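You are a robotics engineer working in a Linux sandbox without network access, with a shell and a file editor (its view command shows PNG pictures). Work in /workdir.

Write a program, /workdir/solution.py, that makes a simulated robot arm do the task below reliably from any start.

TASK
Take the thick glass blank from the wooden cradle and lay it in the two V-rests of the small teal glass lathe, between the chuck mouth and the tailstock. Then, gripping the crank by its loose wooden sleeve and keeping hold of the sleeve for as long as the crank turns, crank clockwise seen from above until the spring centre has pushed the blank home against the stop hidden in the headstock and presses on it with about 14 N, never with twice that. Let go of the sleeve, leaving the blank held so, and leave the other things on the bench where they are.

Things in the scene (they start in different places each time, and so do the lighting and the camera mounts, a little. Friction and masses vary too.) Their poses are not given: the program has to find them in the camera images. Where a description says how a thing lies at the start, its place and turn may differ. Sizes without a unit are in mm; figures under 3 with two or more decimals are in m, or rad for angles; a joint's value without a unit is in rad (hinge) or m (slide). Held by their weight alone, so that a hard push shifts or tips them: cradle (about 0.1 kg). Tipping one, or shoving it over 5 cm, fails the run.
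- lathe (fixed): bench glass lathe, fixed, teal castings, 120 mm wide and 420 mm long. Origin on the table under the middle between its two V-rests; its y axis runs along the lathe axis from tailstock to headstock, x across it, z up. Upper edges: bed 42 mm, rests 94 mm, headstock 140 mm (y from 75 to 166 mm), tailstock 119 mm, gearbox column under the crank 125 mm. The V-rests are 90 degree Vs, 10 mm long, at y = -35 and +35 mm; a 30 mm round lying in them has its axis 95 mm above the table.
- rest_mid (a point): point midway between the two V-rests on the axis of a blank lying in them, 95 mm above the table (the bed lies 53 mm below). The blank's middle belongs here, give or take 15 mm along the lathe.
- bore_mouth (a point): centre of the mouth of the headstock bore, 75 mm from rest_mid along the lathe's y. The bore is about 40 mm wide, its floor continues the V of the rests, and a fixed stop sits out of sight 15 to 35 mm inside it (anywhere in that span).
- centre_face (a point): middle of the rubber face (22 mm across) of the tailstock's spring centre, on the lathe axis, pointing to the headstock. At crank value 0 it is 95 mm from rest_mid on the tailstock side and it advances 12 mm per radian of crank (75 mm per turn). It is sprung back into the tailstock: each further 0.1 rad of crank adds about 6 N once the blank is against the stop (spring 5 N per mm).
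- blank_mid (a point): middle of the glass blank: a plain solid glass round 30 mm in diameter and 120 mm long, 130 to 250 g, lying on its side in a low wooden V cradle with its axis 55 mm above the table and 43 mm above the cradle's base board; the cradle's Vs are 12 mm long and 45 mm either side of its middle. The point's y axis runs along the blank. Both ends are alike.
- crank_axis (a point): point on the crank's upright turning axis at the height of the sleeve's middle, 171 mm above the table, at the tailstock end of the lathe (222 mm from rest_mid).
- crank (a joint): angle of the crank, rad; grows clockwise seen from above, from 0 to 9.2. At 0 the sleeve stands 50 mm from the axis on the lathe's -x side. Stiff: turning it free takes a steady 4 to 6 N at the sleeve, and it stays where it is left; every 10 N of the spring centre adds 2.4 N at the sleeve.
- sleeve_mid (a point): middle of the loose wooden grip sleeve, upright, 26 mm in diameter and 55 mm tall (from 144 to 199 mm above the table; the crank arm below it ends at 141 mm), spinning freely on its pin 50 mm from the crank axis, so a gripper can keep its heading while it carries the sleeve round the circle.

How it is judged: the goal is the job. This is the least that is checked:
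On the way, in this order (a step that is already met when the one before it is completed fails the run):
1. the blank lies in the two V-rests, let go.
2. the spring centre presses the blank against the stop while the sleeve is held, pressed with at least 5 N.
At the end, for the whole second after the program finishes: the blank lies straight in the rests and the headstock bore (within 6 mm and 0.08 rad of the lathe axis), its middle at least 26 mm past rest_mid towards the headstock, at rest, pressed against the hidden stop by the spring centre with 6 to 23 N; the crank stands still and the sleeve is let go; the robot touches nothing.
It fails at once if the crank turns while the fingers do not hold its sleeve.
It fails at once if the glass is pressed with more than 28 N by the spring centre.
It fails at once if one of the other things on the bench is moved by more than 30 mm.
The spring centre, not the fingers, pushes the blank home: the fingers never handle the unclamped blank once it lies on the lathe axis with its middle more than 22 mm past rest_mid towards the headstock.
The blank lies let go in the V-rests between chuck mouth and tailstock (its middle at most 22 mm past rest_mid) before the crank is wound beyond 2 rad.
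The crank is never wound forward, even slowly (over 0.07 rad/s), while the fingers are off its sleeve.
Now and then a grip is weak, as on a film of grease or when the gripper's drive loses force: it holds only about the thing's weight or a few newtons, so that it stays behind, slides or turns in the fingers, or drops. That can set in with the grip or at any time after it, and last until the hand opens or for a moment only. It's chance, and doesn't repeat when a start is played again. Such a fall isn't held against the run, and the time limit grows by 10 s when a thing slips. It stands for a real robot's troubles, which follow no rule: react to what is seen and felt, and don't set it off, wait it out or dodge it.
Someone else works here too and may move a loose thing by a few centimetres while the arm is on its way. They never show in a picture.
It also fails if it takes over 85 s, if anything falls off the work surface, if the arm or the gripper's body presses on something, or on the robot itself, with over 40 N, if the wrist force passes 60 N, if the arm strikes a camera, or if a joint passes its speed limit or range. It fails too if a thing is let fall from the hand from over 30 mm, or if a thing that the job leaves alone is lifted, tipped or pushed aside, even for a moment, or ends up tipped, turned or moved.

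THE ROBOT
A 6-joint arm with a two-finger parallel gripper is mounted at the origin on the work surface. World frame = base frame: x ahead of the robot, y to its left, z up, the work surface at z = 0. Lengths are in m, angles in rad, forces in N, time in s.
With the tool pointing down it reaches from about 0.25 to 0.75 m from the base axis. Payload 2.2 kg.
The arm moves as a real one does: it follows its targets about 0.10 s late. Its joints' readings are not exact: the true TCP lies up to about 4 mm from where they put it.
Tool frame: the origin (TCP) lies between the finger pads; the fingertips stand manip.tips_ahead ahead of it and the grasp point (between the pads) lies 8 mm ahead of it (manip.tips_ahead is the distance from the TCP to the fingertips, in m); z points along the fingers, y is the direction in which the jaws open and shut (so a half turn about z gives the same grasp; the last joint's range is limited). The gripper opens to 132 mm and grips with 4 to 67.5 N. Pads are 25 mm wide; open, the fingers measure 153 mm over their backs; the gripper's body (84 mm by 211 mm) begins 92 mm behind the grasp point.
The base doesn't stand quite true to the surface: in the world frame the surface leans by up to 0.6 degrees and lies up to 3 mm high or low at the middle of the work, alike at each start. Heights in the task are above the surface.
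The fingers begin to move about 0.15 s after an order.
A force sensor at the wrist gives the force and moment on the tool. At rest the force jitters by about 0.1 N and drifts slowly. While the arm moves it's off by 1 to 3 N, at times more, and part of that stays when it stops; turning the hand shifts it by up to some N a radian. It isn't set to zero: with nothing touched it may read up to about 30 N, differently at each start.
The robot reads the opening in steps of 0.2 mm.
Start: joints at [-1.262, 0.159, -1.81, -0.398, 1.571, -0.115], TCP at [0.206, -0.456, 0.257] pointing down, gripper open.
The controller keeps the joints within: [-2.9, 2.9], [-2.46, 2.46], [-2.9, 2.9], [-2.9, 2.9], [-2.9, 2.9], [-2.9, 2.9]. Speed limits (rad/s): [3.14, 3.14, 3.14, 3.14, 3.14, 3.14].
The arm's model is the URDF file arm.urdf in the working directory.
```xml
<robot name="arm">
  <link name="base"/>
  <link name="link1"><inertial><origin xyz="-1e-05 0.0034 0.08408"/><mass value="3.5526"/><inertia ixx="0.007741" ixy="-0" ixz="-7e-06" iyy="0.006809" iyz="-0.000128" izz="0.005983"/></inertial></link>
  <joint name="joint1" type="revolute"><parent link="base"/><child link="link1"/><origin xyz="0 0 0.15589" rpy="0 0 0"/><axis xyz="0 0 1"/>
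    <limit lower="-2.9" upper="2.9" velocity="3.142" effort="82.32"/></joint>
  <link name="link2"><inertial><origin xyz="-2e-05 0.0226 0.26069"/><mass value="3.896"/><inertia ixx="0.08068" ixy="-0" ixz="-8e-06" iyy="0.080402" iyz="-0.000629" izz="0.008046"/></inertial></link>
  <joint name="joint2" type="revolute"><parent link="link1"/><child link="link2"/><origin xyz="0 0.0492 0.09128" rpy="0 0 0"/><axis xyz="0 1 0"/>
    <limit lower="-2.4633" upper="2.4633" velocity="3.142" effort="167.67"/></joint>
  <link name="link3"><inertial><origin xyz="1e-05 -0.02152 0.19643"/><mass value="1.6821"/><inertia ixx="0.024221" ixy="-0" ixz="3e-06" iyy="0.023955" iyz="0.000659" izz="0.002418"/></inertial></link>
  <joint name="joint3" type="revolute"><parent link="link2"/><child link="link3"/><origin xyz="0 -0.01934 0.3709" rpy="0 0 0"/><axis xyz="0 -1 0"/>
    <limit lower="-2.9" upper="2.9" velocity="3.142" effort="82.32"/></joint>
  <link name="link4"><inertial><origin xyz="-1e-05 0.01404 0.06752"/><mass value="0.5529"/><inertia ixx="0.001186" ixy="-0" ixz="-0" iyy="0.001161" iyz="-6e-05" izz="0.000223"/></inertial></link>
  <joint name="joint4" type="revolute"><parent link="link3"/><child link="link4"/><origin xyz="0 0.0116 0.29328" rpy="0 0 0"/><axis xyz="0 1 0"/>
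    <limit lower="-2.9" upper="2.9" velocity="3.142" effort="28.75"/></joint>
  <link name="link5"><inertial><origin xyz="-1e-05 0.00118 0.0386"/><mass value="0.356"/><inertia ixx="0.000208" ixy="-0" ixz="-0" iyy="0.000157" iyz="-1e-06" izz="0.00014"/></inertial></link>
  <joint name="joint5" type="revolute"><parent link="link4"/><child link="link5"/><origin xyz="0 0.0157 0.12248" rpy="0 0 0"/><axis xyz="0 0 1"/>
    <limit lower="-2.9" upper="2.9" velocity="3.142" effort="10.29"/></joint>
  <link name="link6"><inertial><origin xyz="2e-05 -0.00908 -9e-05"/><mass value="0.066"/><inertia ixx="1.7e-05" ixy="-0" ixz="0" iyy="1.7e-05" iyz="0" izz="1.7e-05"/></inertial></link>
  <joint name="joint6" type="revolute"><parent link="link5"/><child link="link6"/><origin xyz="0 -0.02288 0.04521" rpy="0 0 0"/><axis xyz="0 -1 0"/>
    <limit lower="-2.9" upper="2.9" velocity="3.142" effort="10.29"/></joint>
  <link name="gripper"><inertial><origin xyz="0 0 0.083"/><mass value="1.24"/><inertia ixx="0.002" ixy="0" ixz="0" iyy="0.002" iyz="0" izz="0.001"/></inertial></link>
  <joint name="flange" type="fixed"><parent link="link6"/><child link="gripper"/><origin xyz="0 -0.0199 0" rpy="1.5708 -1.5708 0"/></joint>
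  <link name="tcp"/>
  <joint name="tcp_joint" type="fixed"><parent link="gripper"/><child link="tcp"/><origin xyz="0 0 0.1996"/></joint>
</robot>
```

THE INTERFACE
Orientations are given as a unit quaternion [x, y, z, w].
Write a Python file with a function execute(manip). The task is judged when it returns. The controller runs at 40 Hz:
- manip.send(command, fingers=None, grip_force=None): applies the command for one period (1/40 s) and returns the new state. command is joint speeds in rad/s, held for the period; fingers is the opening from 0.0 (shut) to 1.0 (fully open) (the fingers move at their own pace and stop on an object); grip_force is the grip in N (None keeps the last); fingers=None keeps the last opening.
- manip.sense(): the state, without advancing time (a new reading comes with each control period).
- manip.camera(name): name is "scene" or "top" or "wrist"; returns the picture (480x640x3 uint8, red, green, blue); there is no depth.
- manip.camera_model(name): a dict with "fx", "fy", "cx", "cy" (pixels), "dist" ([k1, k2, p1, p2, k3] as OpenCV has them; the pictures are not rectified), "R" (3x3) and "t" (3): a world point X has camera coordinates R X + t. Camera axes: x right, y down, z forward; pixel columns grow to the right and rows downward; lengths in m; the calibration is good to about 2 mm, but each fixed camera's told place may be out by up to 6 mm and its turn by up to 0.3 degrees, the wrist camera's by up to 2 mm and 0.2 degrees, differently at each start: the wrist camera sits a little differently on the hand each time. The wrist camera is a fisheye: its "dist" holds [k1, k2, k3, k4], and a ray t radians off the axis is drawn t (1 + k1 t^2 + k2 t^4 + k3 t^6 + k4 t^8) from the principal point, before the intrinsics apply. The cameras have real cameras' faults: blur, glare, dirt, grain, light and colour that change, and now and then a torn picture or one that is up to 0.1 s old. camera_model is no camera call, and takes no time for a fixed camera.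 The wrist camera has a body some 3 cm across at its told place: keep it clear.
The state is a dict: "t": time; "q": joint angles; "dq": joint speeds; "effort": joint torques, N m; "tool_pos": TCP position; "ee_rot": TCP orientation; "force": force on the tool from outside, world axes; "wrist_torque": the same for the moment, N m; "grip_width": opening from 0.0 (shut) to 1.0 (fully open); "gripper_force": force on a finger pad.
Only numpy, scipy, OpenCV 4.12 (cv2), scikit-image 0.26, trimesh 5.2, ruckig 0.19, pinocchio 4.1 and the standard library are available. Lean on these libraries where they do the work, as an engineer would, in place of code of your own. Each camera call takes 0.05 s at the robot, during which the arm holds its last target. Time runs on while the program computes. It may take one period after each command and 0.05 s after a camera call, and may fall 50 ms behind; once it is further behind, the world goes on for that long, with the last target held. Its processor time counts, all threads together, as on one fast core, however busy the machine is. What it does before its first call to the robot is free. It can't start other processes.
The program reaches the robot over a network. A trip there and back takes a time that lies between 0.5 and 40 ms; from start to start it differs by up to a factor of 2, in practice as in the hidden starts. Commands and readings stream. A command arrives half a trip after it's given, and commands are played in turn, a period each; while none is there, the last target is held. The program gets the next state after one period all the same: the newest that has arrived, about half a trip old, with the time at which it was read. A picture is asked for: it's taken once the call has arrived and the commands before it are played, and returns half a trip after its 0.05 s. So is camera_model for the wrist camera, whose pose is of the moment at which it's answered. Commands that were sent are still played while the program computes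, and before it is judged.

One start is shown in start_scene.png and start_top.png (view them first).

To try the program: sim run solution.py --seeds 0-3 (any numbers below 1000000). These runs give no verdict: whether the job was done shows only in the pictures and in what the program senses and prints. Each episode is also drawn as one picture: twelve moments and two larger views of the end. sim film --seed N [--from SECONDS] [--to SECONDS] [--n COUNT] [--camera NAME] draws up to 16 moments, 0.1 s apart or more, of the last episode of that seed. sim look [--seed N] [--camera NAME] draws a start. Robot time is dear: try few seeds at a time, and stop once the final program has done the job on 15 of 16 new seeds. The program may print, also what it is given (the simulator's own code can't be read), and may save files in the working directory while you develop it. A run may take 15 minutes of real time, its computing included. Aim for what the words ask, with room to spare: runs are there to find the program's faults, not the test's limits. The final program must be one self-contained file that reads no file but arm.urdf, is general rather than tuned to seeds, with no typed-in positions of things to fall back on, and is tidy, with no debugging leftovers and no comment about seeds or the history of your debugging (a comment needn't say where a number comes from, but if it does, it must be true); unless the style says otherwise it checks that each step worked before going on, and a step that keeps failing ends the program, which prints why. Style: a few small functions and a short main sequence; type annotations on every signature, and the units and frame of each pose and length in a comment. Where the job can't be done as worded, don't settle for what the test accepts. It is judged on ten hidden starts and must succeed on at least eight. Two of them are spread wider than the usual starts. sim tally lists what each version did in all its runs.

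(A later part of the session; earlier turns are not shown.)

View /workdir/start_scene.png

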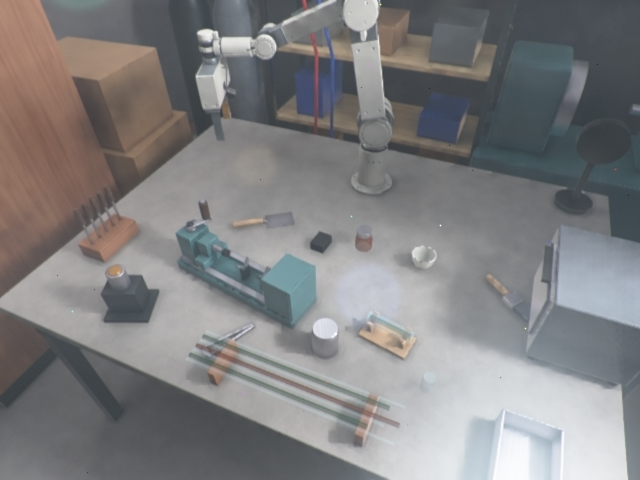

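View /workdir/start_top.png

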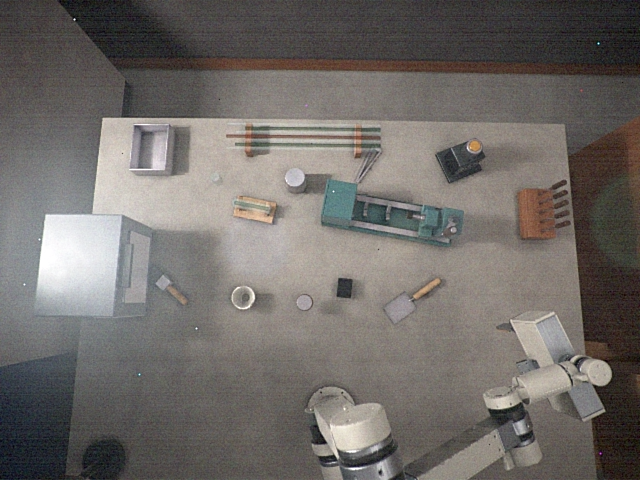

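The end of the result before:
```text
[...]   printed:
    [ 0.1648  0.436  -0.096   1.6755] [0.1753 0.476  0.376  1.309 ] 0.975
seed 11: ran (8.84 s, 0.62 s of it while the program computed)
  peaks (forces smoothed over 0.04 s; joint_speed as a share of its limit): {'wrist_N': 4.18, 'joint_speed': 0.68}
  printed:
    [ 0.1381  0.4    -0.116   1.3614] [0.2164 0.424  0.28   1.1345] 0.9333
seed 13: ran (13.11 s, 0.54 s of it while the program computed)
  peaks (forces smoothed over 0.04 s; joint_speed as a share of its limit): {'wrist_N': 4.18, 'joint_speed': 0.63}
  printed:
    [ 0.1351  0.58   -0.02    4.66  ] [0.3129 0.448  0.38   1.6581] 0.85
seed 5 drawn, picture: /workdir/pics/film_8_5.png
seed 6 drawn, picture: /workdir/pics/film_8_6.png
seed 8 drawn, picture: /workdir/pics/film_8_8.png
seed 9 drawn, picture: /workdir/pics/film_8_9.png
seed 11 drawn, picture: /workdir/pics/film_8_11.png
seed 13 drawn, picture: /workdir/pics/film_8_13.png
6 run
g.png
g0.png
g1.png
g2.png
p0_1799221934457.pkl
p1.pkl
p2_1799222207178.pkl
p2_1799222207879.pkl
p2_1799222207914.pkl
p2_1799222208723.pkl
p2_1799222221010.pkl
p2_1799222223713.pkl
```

```bash
cd /workdir; cat dev/lib.txt dev/coarse.txt > dev/t.py; cat >> dev/t.py <<'E'
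import glob
rows=[];r2=[]
for f in sorted(glob.glob('data/p2_*')):
    sh,L,C=pickle.load(open(f,'rb')); print(f,np.round(L,3))
    rows.append(np.hstack([s[2][0][:340,100:540,::-1] for s in sh[2:]]))
    V=[View(prep(s[2]),s[1]) for s in sh]
    r2.append(np.vstack([np.clip(128+300*plan(V[i],.012,[1,0,-1]),0,255)[::-1] for i in (0,1,3)]))
cv2.imwrite('data/g0.png',np.vstack(rows));cv2.imwrite('data/g1.png',cv2.resize(np.hstack(r2).astype(np.uint8),None,fx=1.4,fy=1.4))
E
python dev/t.py
```

View /workdir/data/g0.png

View /workdir/data/g1.png

```text
data/p2_1799222207178.pkl [0.137 0.584 0.068 1.466]
data/p2_1799222207879.pkl [ 0.165  0.436 -0.096  1.676]
data/p2_1799222207914.pkl [0.146 0.536 0.04  1.676]
data/p2_1799222208723.pkl [ 0.157  0.472 -0.024  1.518]
data/p2_1799222221010.pkl [ 0.138  0.4   -0.116  1.361]
data/p2_1799222223713.pkl [ 0.135  0.58  -0.02   4.66 ]
```

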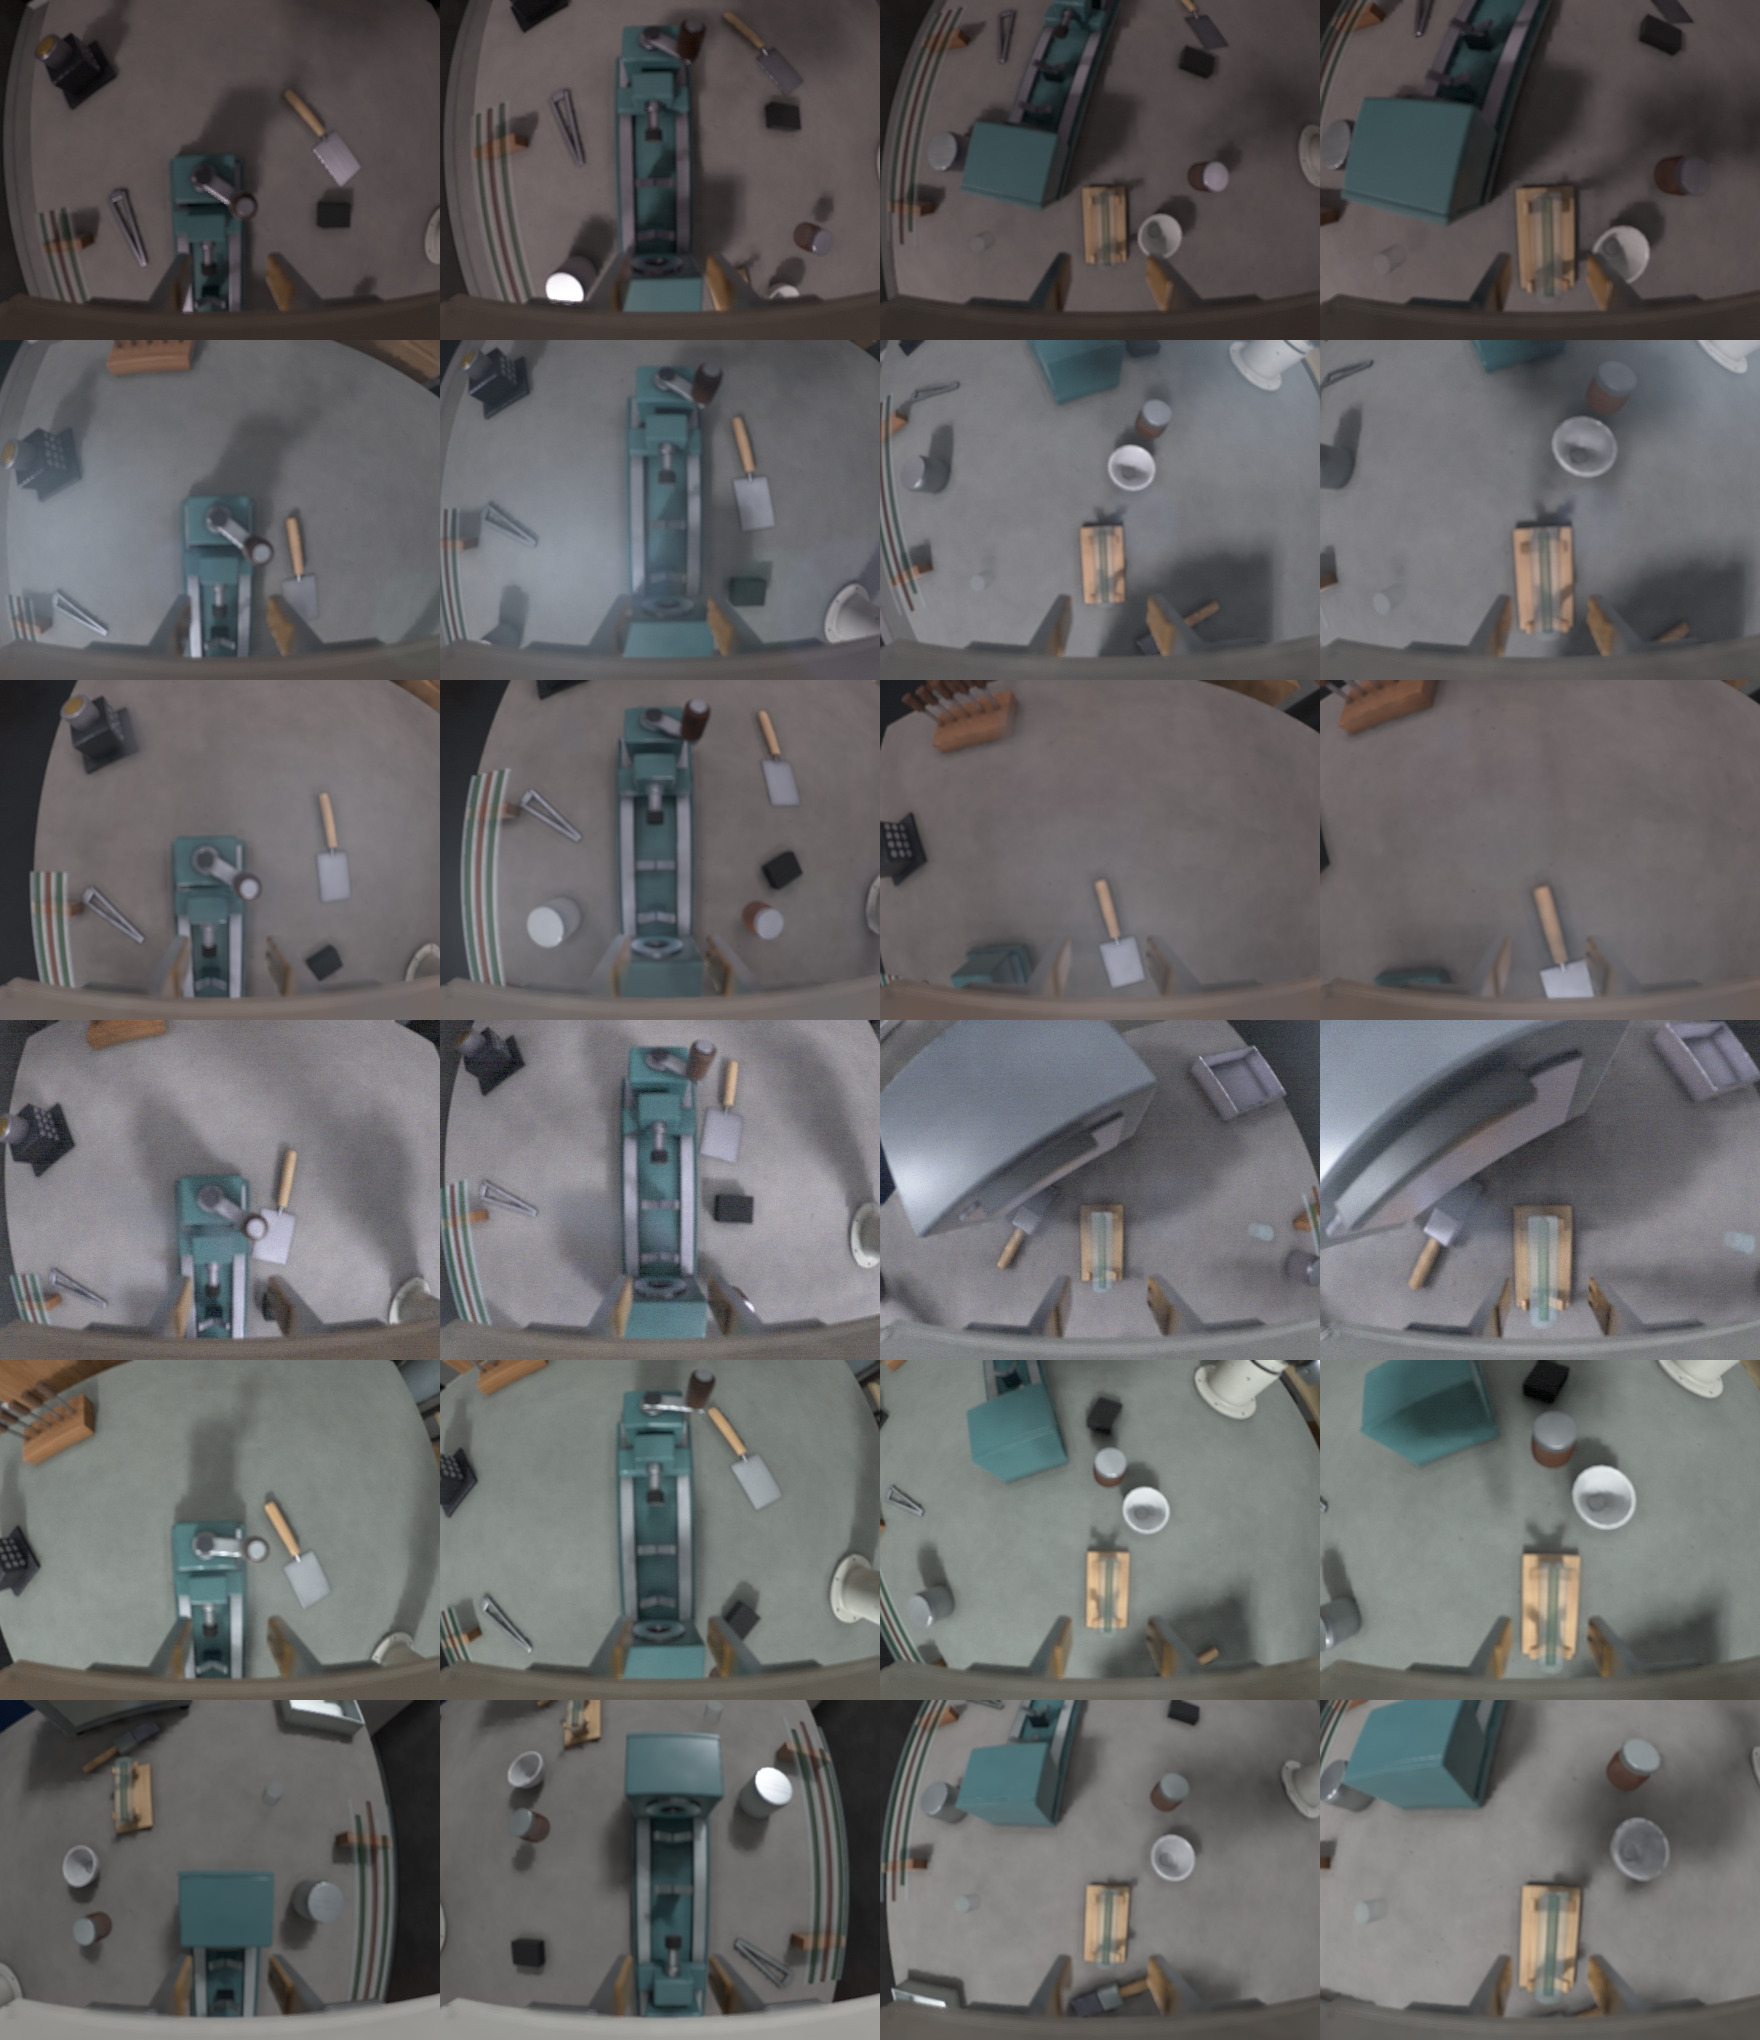

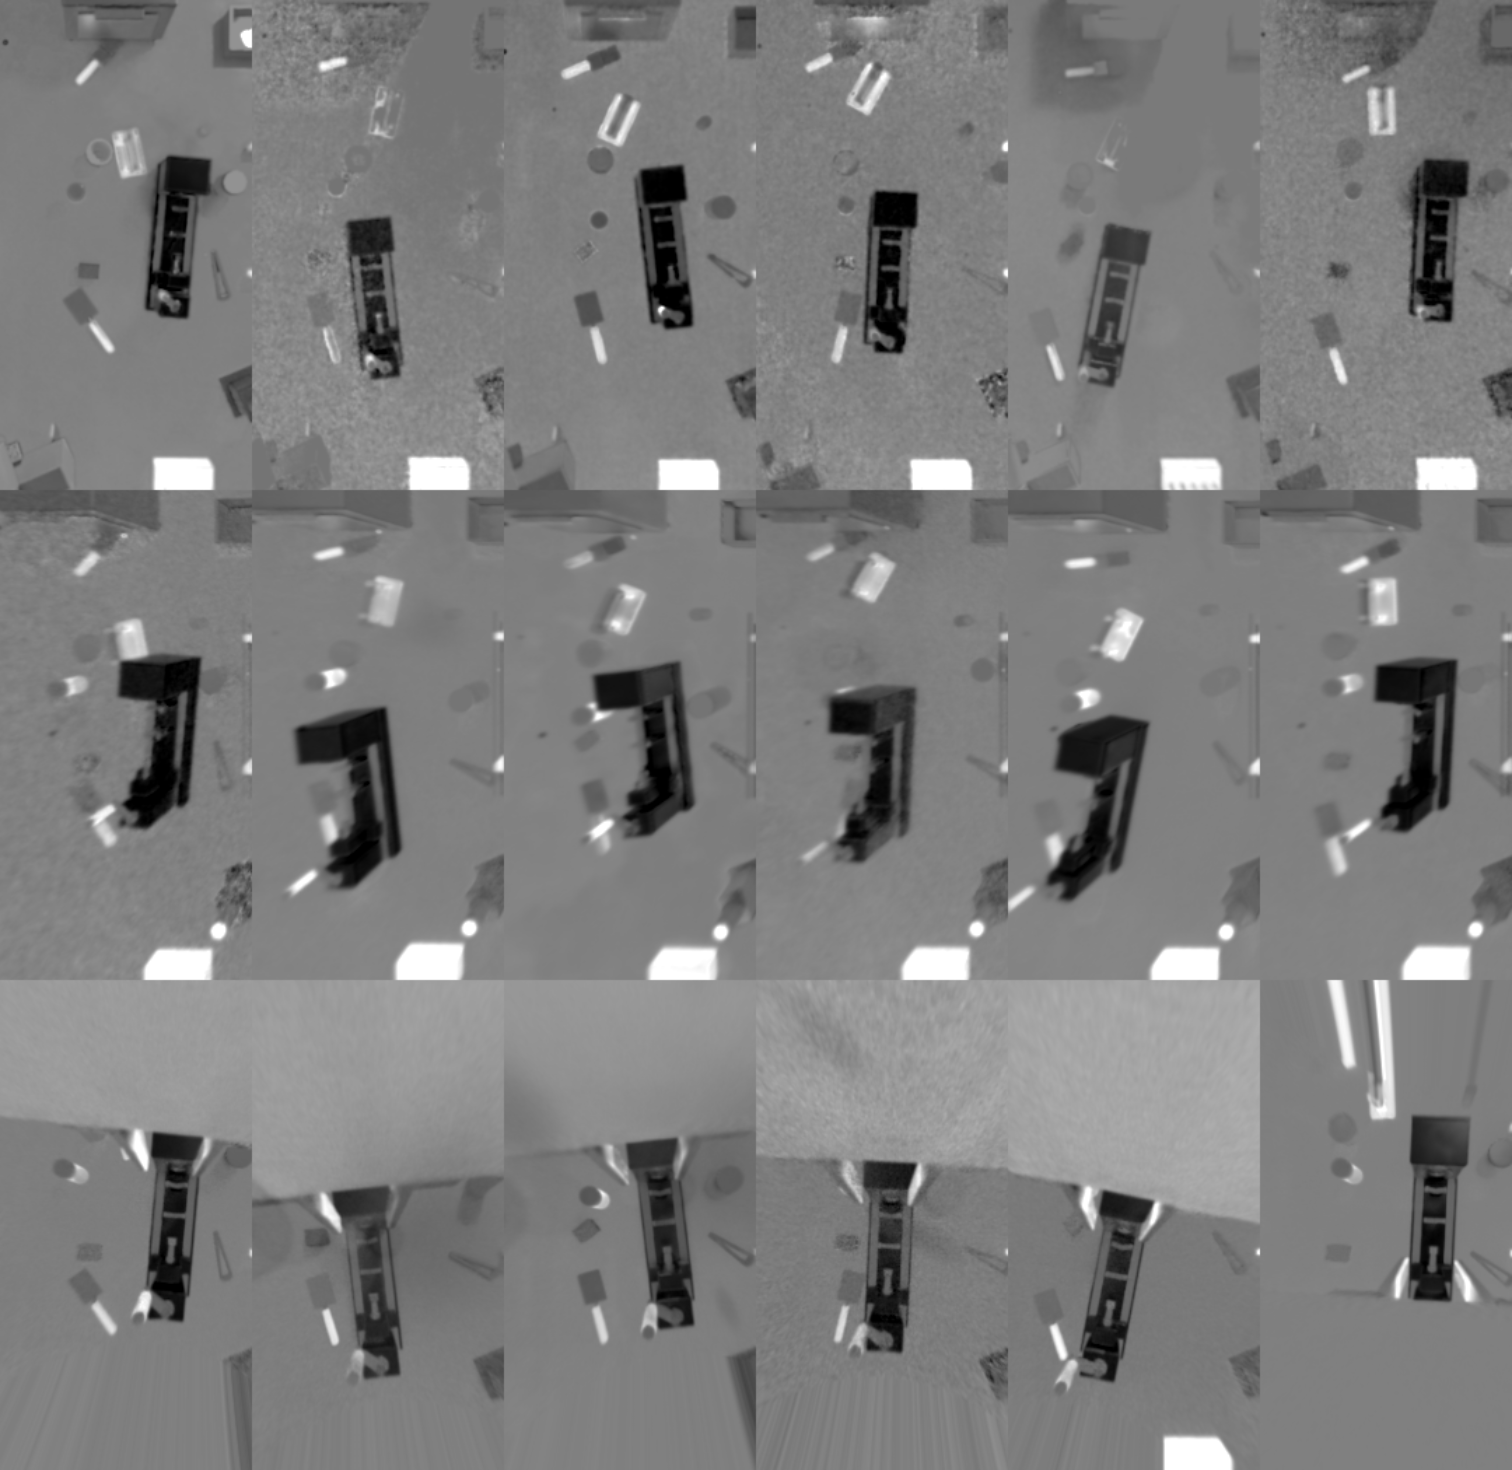

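```bash
cd /workdir; cat > dev/t.py <<'E'
from vis import *
import glob,pickle
cols=[]
for f in sorted(glob.glob('data/p2_*')):
    sh,L,C=pickle.load(open(f,'rb'))
    if C[2]<0: continue
    v=View(prep(sh[5][2]),sh[5][1]); r=rectify(v,np.array([C[1],C[2],.055,C[3]]),(.06,.085),.0005)[::-1]; r0=np.exp(r)-15; r=r-np.median(r,(0,1))
    g=lambda w,k:np.dstack([np.clip(128+k*(r@np.float32(w)),0,255)]*3)
    cols.append(np.vstack([np.clip(r0[...,::-1]*140/np.median(r0),0,255),g([-1,1,0],500),g([-.5,1,-.5],1200),g([0,1,-1],500)]))
cv2.imwrite('data/g0.png',np.hstack(cols).astype(np.uint8))
E
python dev/t.py
```

View /workdir/data/g0.png

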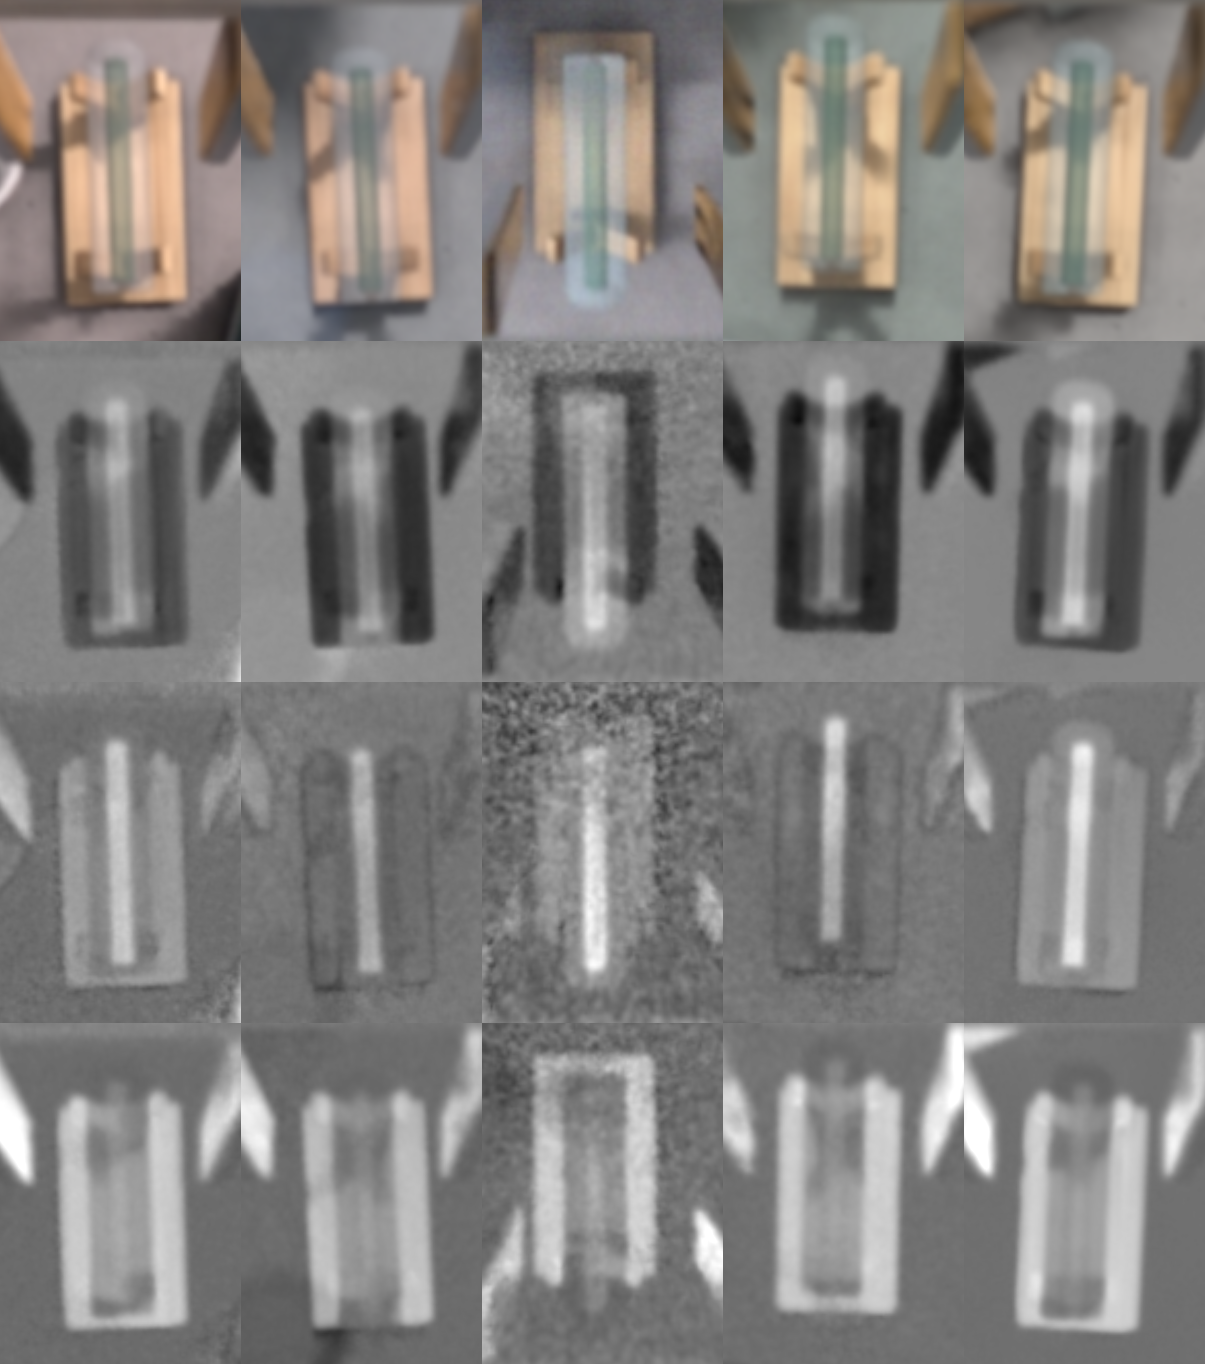

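```bash
cd /workdir; cat > dev/part1.py <<'E'
"""Lay the glass blank in the lathe's V-rests and crank the spring centre until it presses with 14 N.

Units are m, rad, N and s. A pose is [x, y, z, heading] in the world frame. The heading is the
direction, about world z, of a thing's own y axis (its x axis lies 90 degrees clockwise of that),
or, for the downward-pointing hand, of the tool's x axis, on which side the wrist camera sits.
"""
from dataclasses import dataclass
from typing import Any, Callable, Sequence

import cv2
import numpy as np
import pinocchio as pin
from scipy.optimize import least_squares

Array = np.ndarray
Patch = tuple[float, float, float, float, float]  # x from, x to, y from, y to (m, thing frame), weight
Edge = tuple[float, float, float, float, float]  # x, y to x, y at height z (m, thing frame)

# Colour channels, as weights on log red, green and blue.
TEAL, WOOD, RED = (-1.0, 0.7, 0.3), (1.0, 0.0, -1.0), (1.0, -1.0, 0.0)
GREEN, GREEN_ON_TEAL = (-0.5, 1.0, -0.5), (-0.1, 1.0, -0.9)
HAND_ROW = 305  # pixels: below this row the wrist camera sees only the hand


class Failure(Exception):
    """A step of the job could not be done."""


# ---------------------------------------------------------------- geometry and pictures

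@dataclass
class View:
    image: Array  # log of red, green and blue
    model: dict[str, Any]


def unit(angle: float) -> Array:
    """Level unit vector in the world frame."""
    return np.array([np.cos(angle), np.sin(angle), 0.0])


def wrap(angle: float, period: float = 2 * np.pi) -> float:
    return (angle + period / 2) % period - period / 2


def axes(heading: float) -> Array:
    """Rows: a thing's x, y and z axes in the world frame."""
    return np.array([unit(heading - np.pi / 2), unit(heading), [0.0, 0.0, 1.0]])


def to_world(pose: Array, points: Array | Sequence[float]) -> Array:
    """Points (m) from the frame of the thing at pose to the world frame."""
    return np.asarray(points) @ axes(pose[3]) + pose[:3]


def to_local(pose: Array, points: Array) -> Array:
    """Points (m) from the world frame to the frame of the thing at pose."""
    return (points - pose[:3]) @ axes(pose[3]).T


def project(model: dict[str, Any], points: Array) -> Array:
    """Pixels of world points (m), through a fisheye or an ordinary lens."""
    local = points @ model["R"].T + model["t"]
    k, xy = model["dist"], local[..., :2]
    if len(k) == 4:
        radius = np.linalg.norm(xy, axis=-1, keepdims=True) + 1e-12
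        angle = np.arctan2(radius, local[..., 2:])
        xy = xy / radius * angle * np.polyval([*k[::-1], 1.0], angle**2)
    else:
        xy = xy / local[..., 2:]
        r2, tangential = np.sum(xy**2, axis=-1, keepdims=True), np.array([k[3], k[2]])
        xy = xy * (np.polyval([k[4], k[1], k[0], 1.0], r2) + 2 * (xy @ tangential)[..., None]) + r2 * tangential
    return xy * [model["fx"], model["fy"]] + [model["cx"], model["cy"]]


def sample(view: View, points: Array, channel: Sequence[float]) -> Array:
    """A colour channel at a 2-D array of world points (m); NaN where the view doesn't show them."""
    pixels = project(view.model, points).astype(np.float32)
    colours = cv2.remap(view.image, pixels, None, cv2.INTER_LINEAR, borderValue=(np.nan,) * 3)
    return colours @ np.float32(channel)


def make_view(frames: Sequence[Array], model: dict[str, Any], wrist: bool) -> View:
    """Merge pictures of a still scene; the median of three drops a torn one."""
    a, b, c = frames[0], frames[len(frames) // 2], frames[-1]
    median = np.maximum(np.minimum(a, b), np.minimum(np.maximum(a, b), c))
    image = np.log(cv2.GaussianBlur(median.astype(np.float32), (0, 0), 0.8) + 15)
    if wrist:
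        image[HAND_ROW:] = np.nan
    return View(image, model)


def level_grid(centre: Array, half: float, step: float) -> Array:
    """World points (m) on a level square around centre; columns run along x, rows along y."""
    ticks = np.arange(-round(half / step), round(half / step) + 1) * step
    x, y = np.meshgrid(ticks, ticks)
    return centre[:3] + np.dstack([x, y, np.zeros_like(x)])


def colour_map(view: View, grid: Array, channel: Sequence[float]) -> Array:
    """A colour channel on a grid, relative to the prevailing colour there."""
    values = sample(view, grid, channel)
    return np.nan_to_num(values - np.nanmedian(values[::4, ::4])) if np.isfinite(values[::4, ::4]).any() else np.zeros_like(values)


def contrast_kernel(patches: Sequence[Patch], heading: float, step: float) -> Array:
    """Filter giving the mean under the positive patches less the mean under the negative ones."""
    half = max(np.hypot(max(-x0, x1), max(-y0, y1)) for x0, x1, y0, y1, _ in patches)
    x, y, _ = np.moveaxis(level_grid(np.zeros(3), half, step) @ axes(heading).T, -1, 0)
    kernel = np.zeros(x.shape, np.float32)
    for x0, x1, y0, y1, weight in patches:
        kernel[(x >= x0) & (x < x1) & (y >= y0) & (y < y1)] = weight
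    return np.where(kernel > 0, kernel / kernel[kernel > 0].sum(), -kernel / kernel[kernel < 0].sum())


def match(values: Array, grid: Array, parts: Sequence[Sequence[Patch]], headings: Array,
          allowed: Array) -> tuple[Array, float]:
    """The pose on the grid at which the weakest part of a pattern shows best, and its contrast."""
    step = grid[0, 1, 0] - grid[0, 0, 0]
    best_pose, best = np.zeros(4), -np.inf
    for heading in headings:
        scores = np.min([cv2.filter2D(values, -1, contrast_kernel(p, heading, step)) for p in parts], axis=0)
        peak = np.unravel_index(np.where(allowed, scores, -np.inf).argmax(), scores.shape)
        if scores[peak] > best:
            best_pose, best = np.append(grid[peak], heading), float(scores[peak])
    return best_pose, best


def edge_probes(edges: Sequence[Edge]) -> tuple[Array, Array]:
    """Points about 12 mm apart on the edges, and the normals to their left (thing frame)."""
    points, normals = [], []
    for x0, y0, x1, y1, z in edges:
        start, run = np.array([x0, y0, z]), np.array([x1 - x0, y1 - y0, 0.0])
        count = max(1, round(np.linalg.norm(run) / 0.012))
        points += [start + run * (i + 0.5) / count for i in range(count)]
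        normals += [np.cross([0.0, 0.0, 1.0], run) / np.linalg.norm(run)] * count
    return np.array(points), np.array(normals)


def edge_shifts(view: View, points: Array, normals: Array, channel: Sequence[float],
                reach: float) -> tuple[Array, Array]:
    """How far (m) along each normal the channel rises most steeply, and by how much over 4 mm."""
    step, span = 0.0005, 4
    shifts = np.arange(-round(reach / step) - span, round(reach / step) + span + 1) * step
    lines = points[:, None] + shifts[:, None] * normals[:, None]
    along = np.cross(normals, [0.0, 0.0, 1.0])[:, None]
    profile = np.mean([sample(view, lines + d * along, channel) for d in (-0.003, -0.001, 0.001, 0.003)], axis=0)
    rise = profile[:, 2 * span:] - profile[:, :-2 * span]
    seen = np.isfinite(rise).all(axis=1)
    rise = cv2.GaussianBlur(np.nan_to_num(rise), (7, 1), 0)
    return shifts[span + rise.argmax(axis=1)], np.where(seen, rise.max(axis=1), np.nan)


def fit_edges(views: Sequence[View], pose: Array, edges: Sequence[Edge], channel: Sequence[float],
              reaches: Sequence[float], z_doubt: float) -> tuple[Array, float]:
    """Refine a pose from edges that have more of the channel on their left.

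    reaches: search distance (m) of each round; z_doubt: how far (m) the given height may be out.
    Also returns the share of the visible edge points that lie within 2 mm of the fit.
    """
    points, normals = edge_probes(edges)
    z_given, share = pose[2], 0.0
    for reach in reaches:
        world, across = to_world(pose, points), normals @ axes(pose[3])
        index, planes, eyes, rises = [], [], [], []
        for view in views:
            shift, rise = edge_shifts(view, world, across, channel, reach)
            eye = -view.model["R"].T @ view.model["t"]
            plane = np.cross(world + shift[:, None] * across - eye, np.cross(across, [0.0, 0.0, 1.0]))
            seen = np.flatnonzero(np.isfinite(rise))
            index += list(seen)
            planes += list((plane / np.linalg.norm(plane, axis=1, keepdims=True))[seen])
            eyes += [eye] * len(seen)
            rises += list(rise[seen])
        if len(index) < 8 or np.median(rises) <= 0:
            return pose, 0.0
        planes, eyes, weights = np.array(planes), np.array(eyes), np.clip(rises / np.median(rises), 0, 1)

        def misses(guess: Array) -> Array:
            """Distances (m) of the edge points from the planes of sight in which they were seen."""
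            return np.sum((to_world(guess, points[index]) - eyes) * planes, axis=1)

        pose = least_squares(lambda p: np.append(weights * misses(p), 0.001 * (p[2] - z_given) / z_doubt) * 1e3,
                             pose, loss="cauchy", f_scale=reach * 200, x_scale=[1, 1, 1, 10], ftol=1e-4).x
        share = float(np.mean((np.abs(misses(pose)) < 0.002) & (weights > 0.3)))
    return pose, share
E
cat > dev/t.py <<'E'
from part1 import *
import pickle,glob
np.set_printoptions(precision=4,suppress=True,linewidth=150)
E={'railL':(-.032,.06,-.032,-.125,.042),'railR':(.032,-.125,.032,.06,.042),
'railLo':(-.052,-.125,-.052,.06,.042),'railRo':(.052,.06,.052,-.125,.042),
'hsL':(-.055,.16,-.055,.08,.14),'hsR':(.055,.08,.055,.16,.14),'hsB':(.05,.166,-.05,.166,.14),'hsF':(-.05,.075,.05,.075,.14),
'gbB':(-.035,-.252,.035,-.252,.125),'gbR':(.038,-.248,.038,-.2,.125),'gbL':(-.038,-.2,-.038,-.248,.125),
'r1a':(-.02,-.03,.02,-.03,.085),'r1b':(.02,-.04,-.02,-.04,.085),'r2a':(-.02,.04,.02,.04,.085),'r2b':(.02,.03,-.02,.03,.085),
'fL':(-.036,-.135,-.048,-.135,.05),'fR':(.048,-.135,.036,-.135,.05)}
sh,_=pickle.load(open('data/p1.pkl','rb'))
V=[make_view(s[3],s[2],True) for s in sh[:11]]
p,s=fit_edges(V,np.array([.476,-.132,0,1.39]),list(E.values()),TEAL,[.008,.004,.003],.01); print(p,s)
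def rep(V,p):
  for k,e in E.items():
    P,N=edge_probes([e]); o=[]
    for v in V:
        a,r=edge_shifts(v,to_world(p,P),N@axes(p[3]),TEAL,.006); ok=np.isfinite(r)
        o.append('%5.1f/%2d'%(np.median(a[ok])*1e3,np.median(r[ok])*100) if ok.any() else '       .')
    print('%7s'%k,*o)
rep(V,p)
for v in V: print(to_local(p,-v.model['R'].T@v.model['t']))
for f in sorted(glob.glob('data/p2_*'))[:5]:
    sh,L,C=pickle.load(open(f,'rb')); V=[make_view(s[2],s[1],s[0]=='wrist') for s in sh]
    p,s=fit_edges(V[2:4],np.array([L[1],L[2],0,L[3]]),list(E.values()),TEAL,[.015,.008,.004,.003],.005); print(p,s,L)
    rep([V[0]]+V[2:4],p)
E
python dev/t.py
```

```text
[ 0.4745 -0.1332 -0.0002  1.3794] 0.5489583333333333
  railL   1.5/ 8   1.5/ 9   3.0/11   2.5/13   0.0/10  -1.5/ 9   0.0/12   0.5/10   2.0/10   2.3/11   2.5/ 8
  railR   1.5/ 7   1.0/ 8   0.0/11  -1.0/12   1.5/ 9   4.0/11   3.5/12   3.0/11   1.0/11  -0.5/12   0.0/ 4
 railLo   0.0/ 3   0.5/ 7  -2.0/ 6  -2.0/ 8   1.5/ 9   3.5/ 7  -3.5/ 0   1.5/ 7   0.0/ 7  -1.0/11  -1.5/ 7
 railRo   0.5/ 6  -0.5/ 4   1.5/ 7   2.5/11  -1.0/ 5  -3.5/ 4   0.0/11  -1.0/ 7   0.5/ 7   1.0/ 8   1.0/ 6
    hsL        .        .        .        .  -4.0/13  -6.0/ 6        .  -3.8/11  -1.5/14  -1.0/18   0.0/16
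    hsR        .        .        .        .   1.5/14   3.5/11   1.5/11   2.0/15   0.0/16  -1.0/18  -0.5/17
    hsB        .        .        .        .  -3.5/10  -3.5/ 4  -2.5/ 7        .   1.5/10   0.0/16   2.0/13
    hsF        .        .        .        .   0.8/ 8  -3.3/ 2   0.0/ 2  -6.0/ 1  -2.0/ 9  -1.0/16   0.2/ 9
    gbB   3.0/ 7  -0.2/ 8   3.0/14   3.0/13   1.2/12   1.5/15   0.5/ 9  -1.5/14        .        .        .
    gbR   2.0/11   0.0/12   0.5/15   0.0/20   2.5/16   0.8/14   1.8/11   3.5/14        .        .        .
    gbL  -4.2/12   0.2/13   0.8/11   0.8/13   1.8/14  -2.0/ 7        .  -3.3/ 8        .        .        .
    r1a        .        .   3.5/ 8   4.0/15   2.5/ 8   2.0/ 8   1.5/11  -1.5/ 8  -1.5/10  -3.5/11        .
    r1b        .        .  -1.5/10  -1.5/16   0.0/ 9   0.5/ 8   1.0/12   3.5/10   4.0/11   4.0/11        .
    r2a        .        .   6.0/ 8   5.0/11   3.0/10   3.5/ 5   1.5/11   0.5/ 9  -0.5/ 9  -1.0/19  -1.0/12
    r2b        .        .  -2.5/10  -3.0/13   0.0/11   1.5/ 4   2.0/12   3.5/ 5   4.0/13   3.5/13   3.0/ 9
     fL   0.5/ 7  -6.0/ 0   6.0/ 7   6.0/ 5   6.0/ 6   4.0/ 9   6.0/ 5   6.0/ 5   6.0/ 3        .        .
     fR  -0.5/ 7  -2.0/ 8   6.0/ 9   6.0/ 6   6.0/ 5   2.5/11   6.0/ 5   6.0/ 6   6.0/ 3        .        .
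[ 0.017  -0.2624  0.4608]
[-0.0296 -0.2628  0.4161]
[ 0.0116 -0.1134  0.4319]
[ 0.0125 -0.0621  0.3515]
[-0.0276 -0.0335  0.4305]
[-0.023  -0.2036  0.4307]
[ 0.1218 -0.0296  0.4301]
[-0.0025 -0.1706  0.4305]
[-0.008  -0.003   0.4299]
[-0.0118  0.0791  0.3518]
[-0.0146  0.1783  0.4278]
[ 0.5972  0.0608 -0.0031  1.4863] 0.7388535031847133 (np.float32(0.13701744), np.float64(0.5840000000000004), np.float64(0.06800000000000073), np.float64(1.4660765716752369))
  railL  -3.0/14   1.5/12   1.5/15
  railR   6.0/15   2.0/12   1.5/18
 railLo   6.0/13   1.0/ 9   0.0/ 9
 railRo  -6.0/ 4   0.0/ 7   0.5/12
    hsL  -6.0/ 7        .  -1.0/20
    hsR   3.5/10        .   0.0/ 0
    hsB  -0.5/11        .        .
    hsF  -0.8/ 7        .   0.0/ 8
    gbB   4.0/13   0.0/18   0.5/14
    gbR   6.0/12  -3.0/19   1.5/20
    gbL  -5.2/ 7   0.0/10   3.5/21
    r1a   3.5/ 8        .   0.5/16
    r1b  -1.0/10   0.0/12   1.0/15
    r2a   4.0/ 9        .   2.5/15
    r2b   0.5/ 9        .   0.0/16
     fL   6.0/ 8   1.5/13   5.0/10
     fR   6.0/ 6   1.0/12   5.0/10
[ 0.4363 -0.1004 -0.0009  1.6798] 0.7419354838709677 (np.float32(0.16477452), np.float64(0.4360000000000003), np.float64(-0.09599999999999942), np.float64(1.6755160819145563))
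  railL   6.0/11   0.5/10   1.0/ 6
  railR  -3.0/12   3.5/ 9   1.0/ 7
 railLo  -4.5/ 7   1.5/ 5  -0.5/ 5
 railRo   3.0/ 6  -1.5/ 3   0.0/ 7
    hsL  -4.0/ 8        .   1.8/23
    hsR  -3.5/10        .   2.5/ 4
    hsB  -2.8/10        .        .
    hsF   4.0/ 5        .   2.3/ 4
    gbB   6.0/10   0.0/11  -0.8/10
    gbR  -2.0/ 9   3.3/10   0.5/16
    gbL   2.8/ 7   1.0/ 6   3.0/14
    r1a   6.0/ 7        .   1.5/ 6
    r1b  -3.5/ 8        .   0.5/ 6
    r2a   6.0/ 6        .   2.5/ 3
    r2b  -3.0/ 8        .  -0.5/ 4
     fL   1.0/ 7   1.5/ 9   5.0/ 8
     fR  -2.0/ 6   0.5/ 8   4.0/ 6
[ 0.5504  0.0389 -0.0016  1.6846] 0.7225806451612903 (np.float32(0.14564456), np.float64(0.5360000000000004), np.float64(0.0400000000000007), np.float64(1.6755160819145563))
  railL  -2.0/14   0.5/ 9   1.5/11
  railR   6.0/13   2.5/ 8   1.0/ 8
 railLo   4.5/ 9   1.5/ 5   0.0/ 6
 railRo  -6.0/ 0  -2.5/ 4   0.0/ 6
    hsL  -4.5/10        .  -2.3/13
    hsR   4.5/14        .   0.0/ 1
    hsB  -0.5/11        .        .
    hsF  -0.2/10        .   0.8/ 4
    gbB  -0.5/14   0.0/14   0.0/13
    gbR   3.5/14  -3.0/14   1.0/18
    gbL  -4.2/10   0.0/ 6   1.5/18
    r1a   1.5/12        .   2.0/ 8
    r1b   4.0/11        .   1.0/10
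    r2a   1.0/11        .   3.0/10
    r2b   4.0/11        .   0.5/10
     fL   6.0/ 7   4.0/ 7  -2.5/ 1
     fR   6.0/ 3   3.0/ 8  -6.0/ 1
[ 0.4814 -0.0279 -0.0014  1.5212] 0.6903225806451613 (np.float32(0.15722895), np.float64(0.4720000000000003), np.float64(-0.023999999999999355), np.float64(1.5184364492350668))
  railL  -3.0/15   0.5/12   2.0/13
  railR   6.0/13   2.5/14   0.5/11
 railLo   5.0/10   1.5/ 8   0.0/ 9
 railRo  -6.0/ 2  -1.0/ 6   1.0/ 8
    hsL  -5.5/ 8        .  -2.3/13
    hsR   5.5/14        .   0.0/ 0
    hsB   2.0/15        .        .
    hsF  -0.2/10        .   0.5/ 9
    gbB   0.2/14  -0.2/15   0.0/13
    gbR   1.0/15  -4.5/12   1.0/21
    gbL  -4.2/ 6   0.0/ 9   0.5/11
    r1a   2.0/13        .   0.5/13
    r1b   3.0/15        .   1.0/14
    r2a   1.5/13        .   3.0/12
    r2b   3.0/13        .  -0.5/ 6
     fL   6.0/ 7   3.5/10   6.0/10
     fR   6.0/ 7   1.5/11   6.0/ 5
[ 0.4124 -0.1158 -0.0033  1.3818] 0.6842105263157895 (np.float32(0.13809891), np.float64(0.40000000000000024), np.float64(-0.11599999999999944), np.float64(1.3613568165555772))
  railL  -6.0/ 6   0.5/12   1.0/10
  railR   6.0/ 4   2.5/13   1.0/14
 railLo   6.0/ 4   2.0/ 7   0.0/ 5
 railRo  -6.0/ 0  -1.5/ 6   0.0/11
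    hsL  -6.0/ 1        .  -2.0/16
    hsR   6.0/ 5        .   6.0/ 3
    hsB   4.0/ 7        .        .
    hsF  -1.2/ 5        .   0.5/ 8
    gbB  -2.0/ 6   0.0/15   0.0/12
    gbR   2.3/ 5  -3.0/15   1.0/18
    gbL  -6.0/ 4   0.2/ 4   1.0/ 9
    r1a   0.5/ 6        .   2.5/12
    r1b   3.0/ 6        .   1.0/12
    r2a   0.0/ 4        .   3.5/12
    r2b   3.0/ 6        .  -0.5/10
     fL   6.0/ 1   6.0/ 6   6.0/ 2
     fR   0.5/ 0   6.0/ 8   6.0/ 2
```

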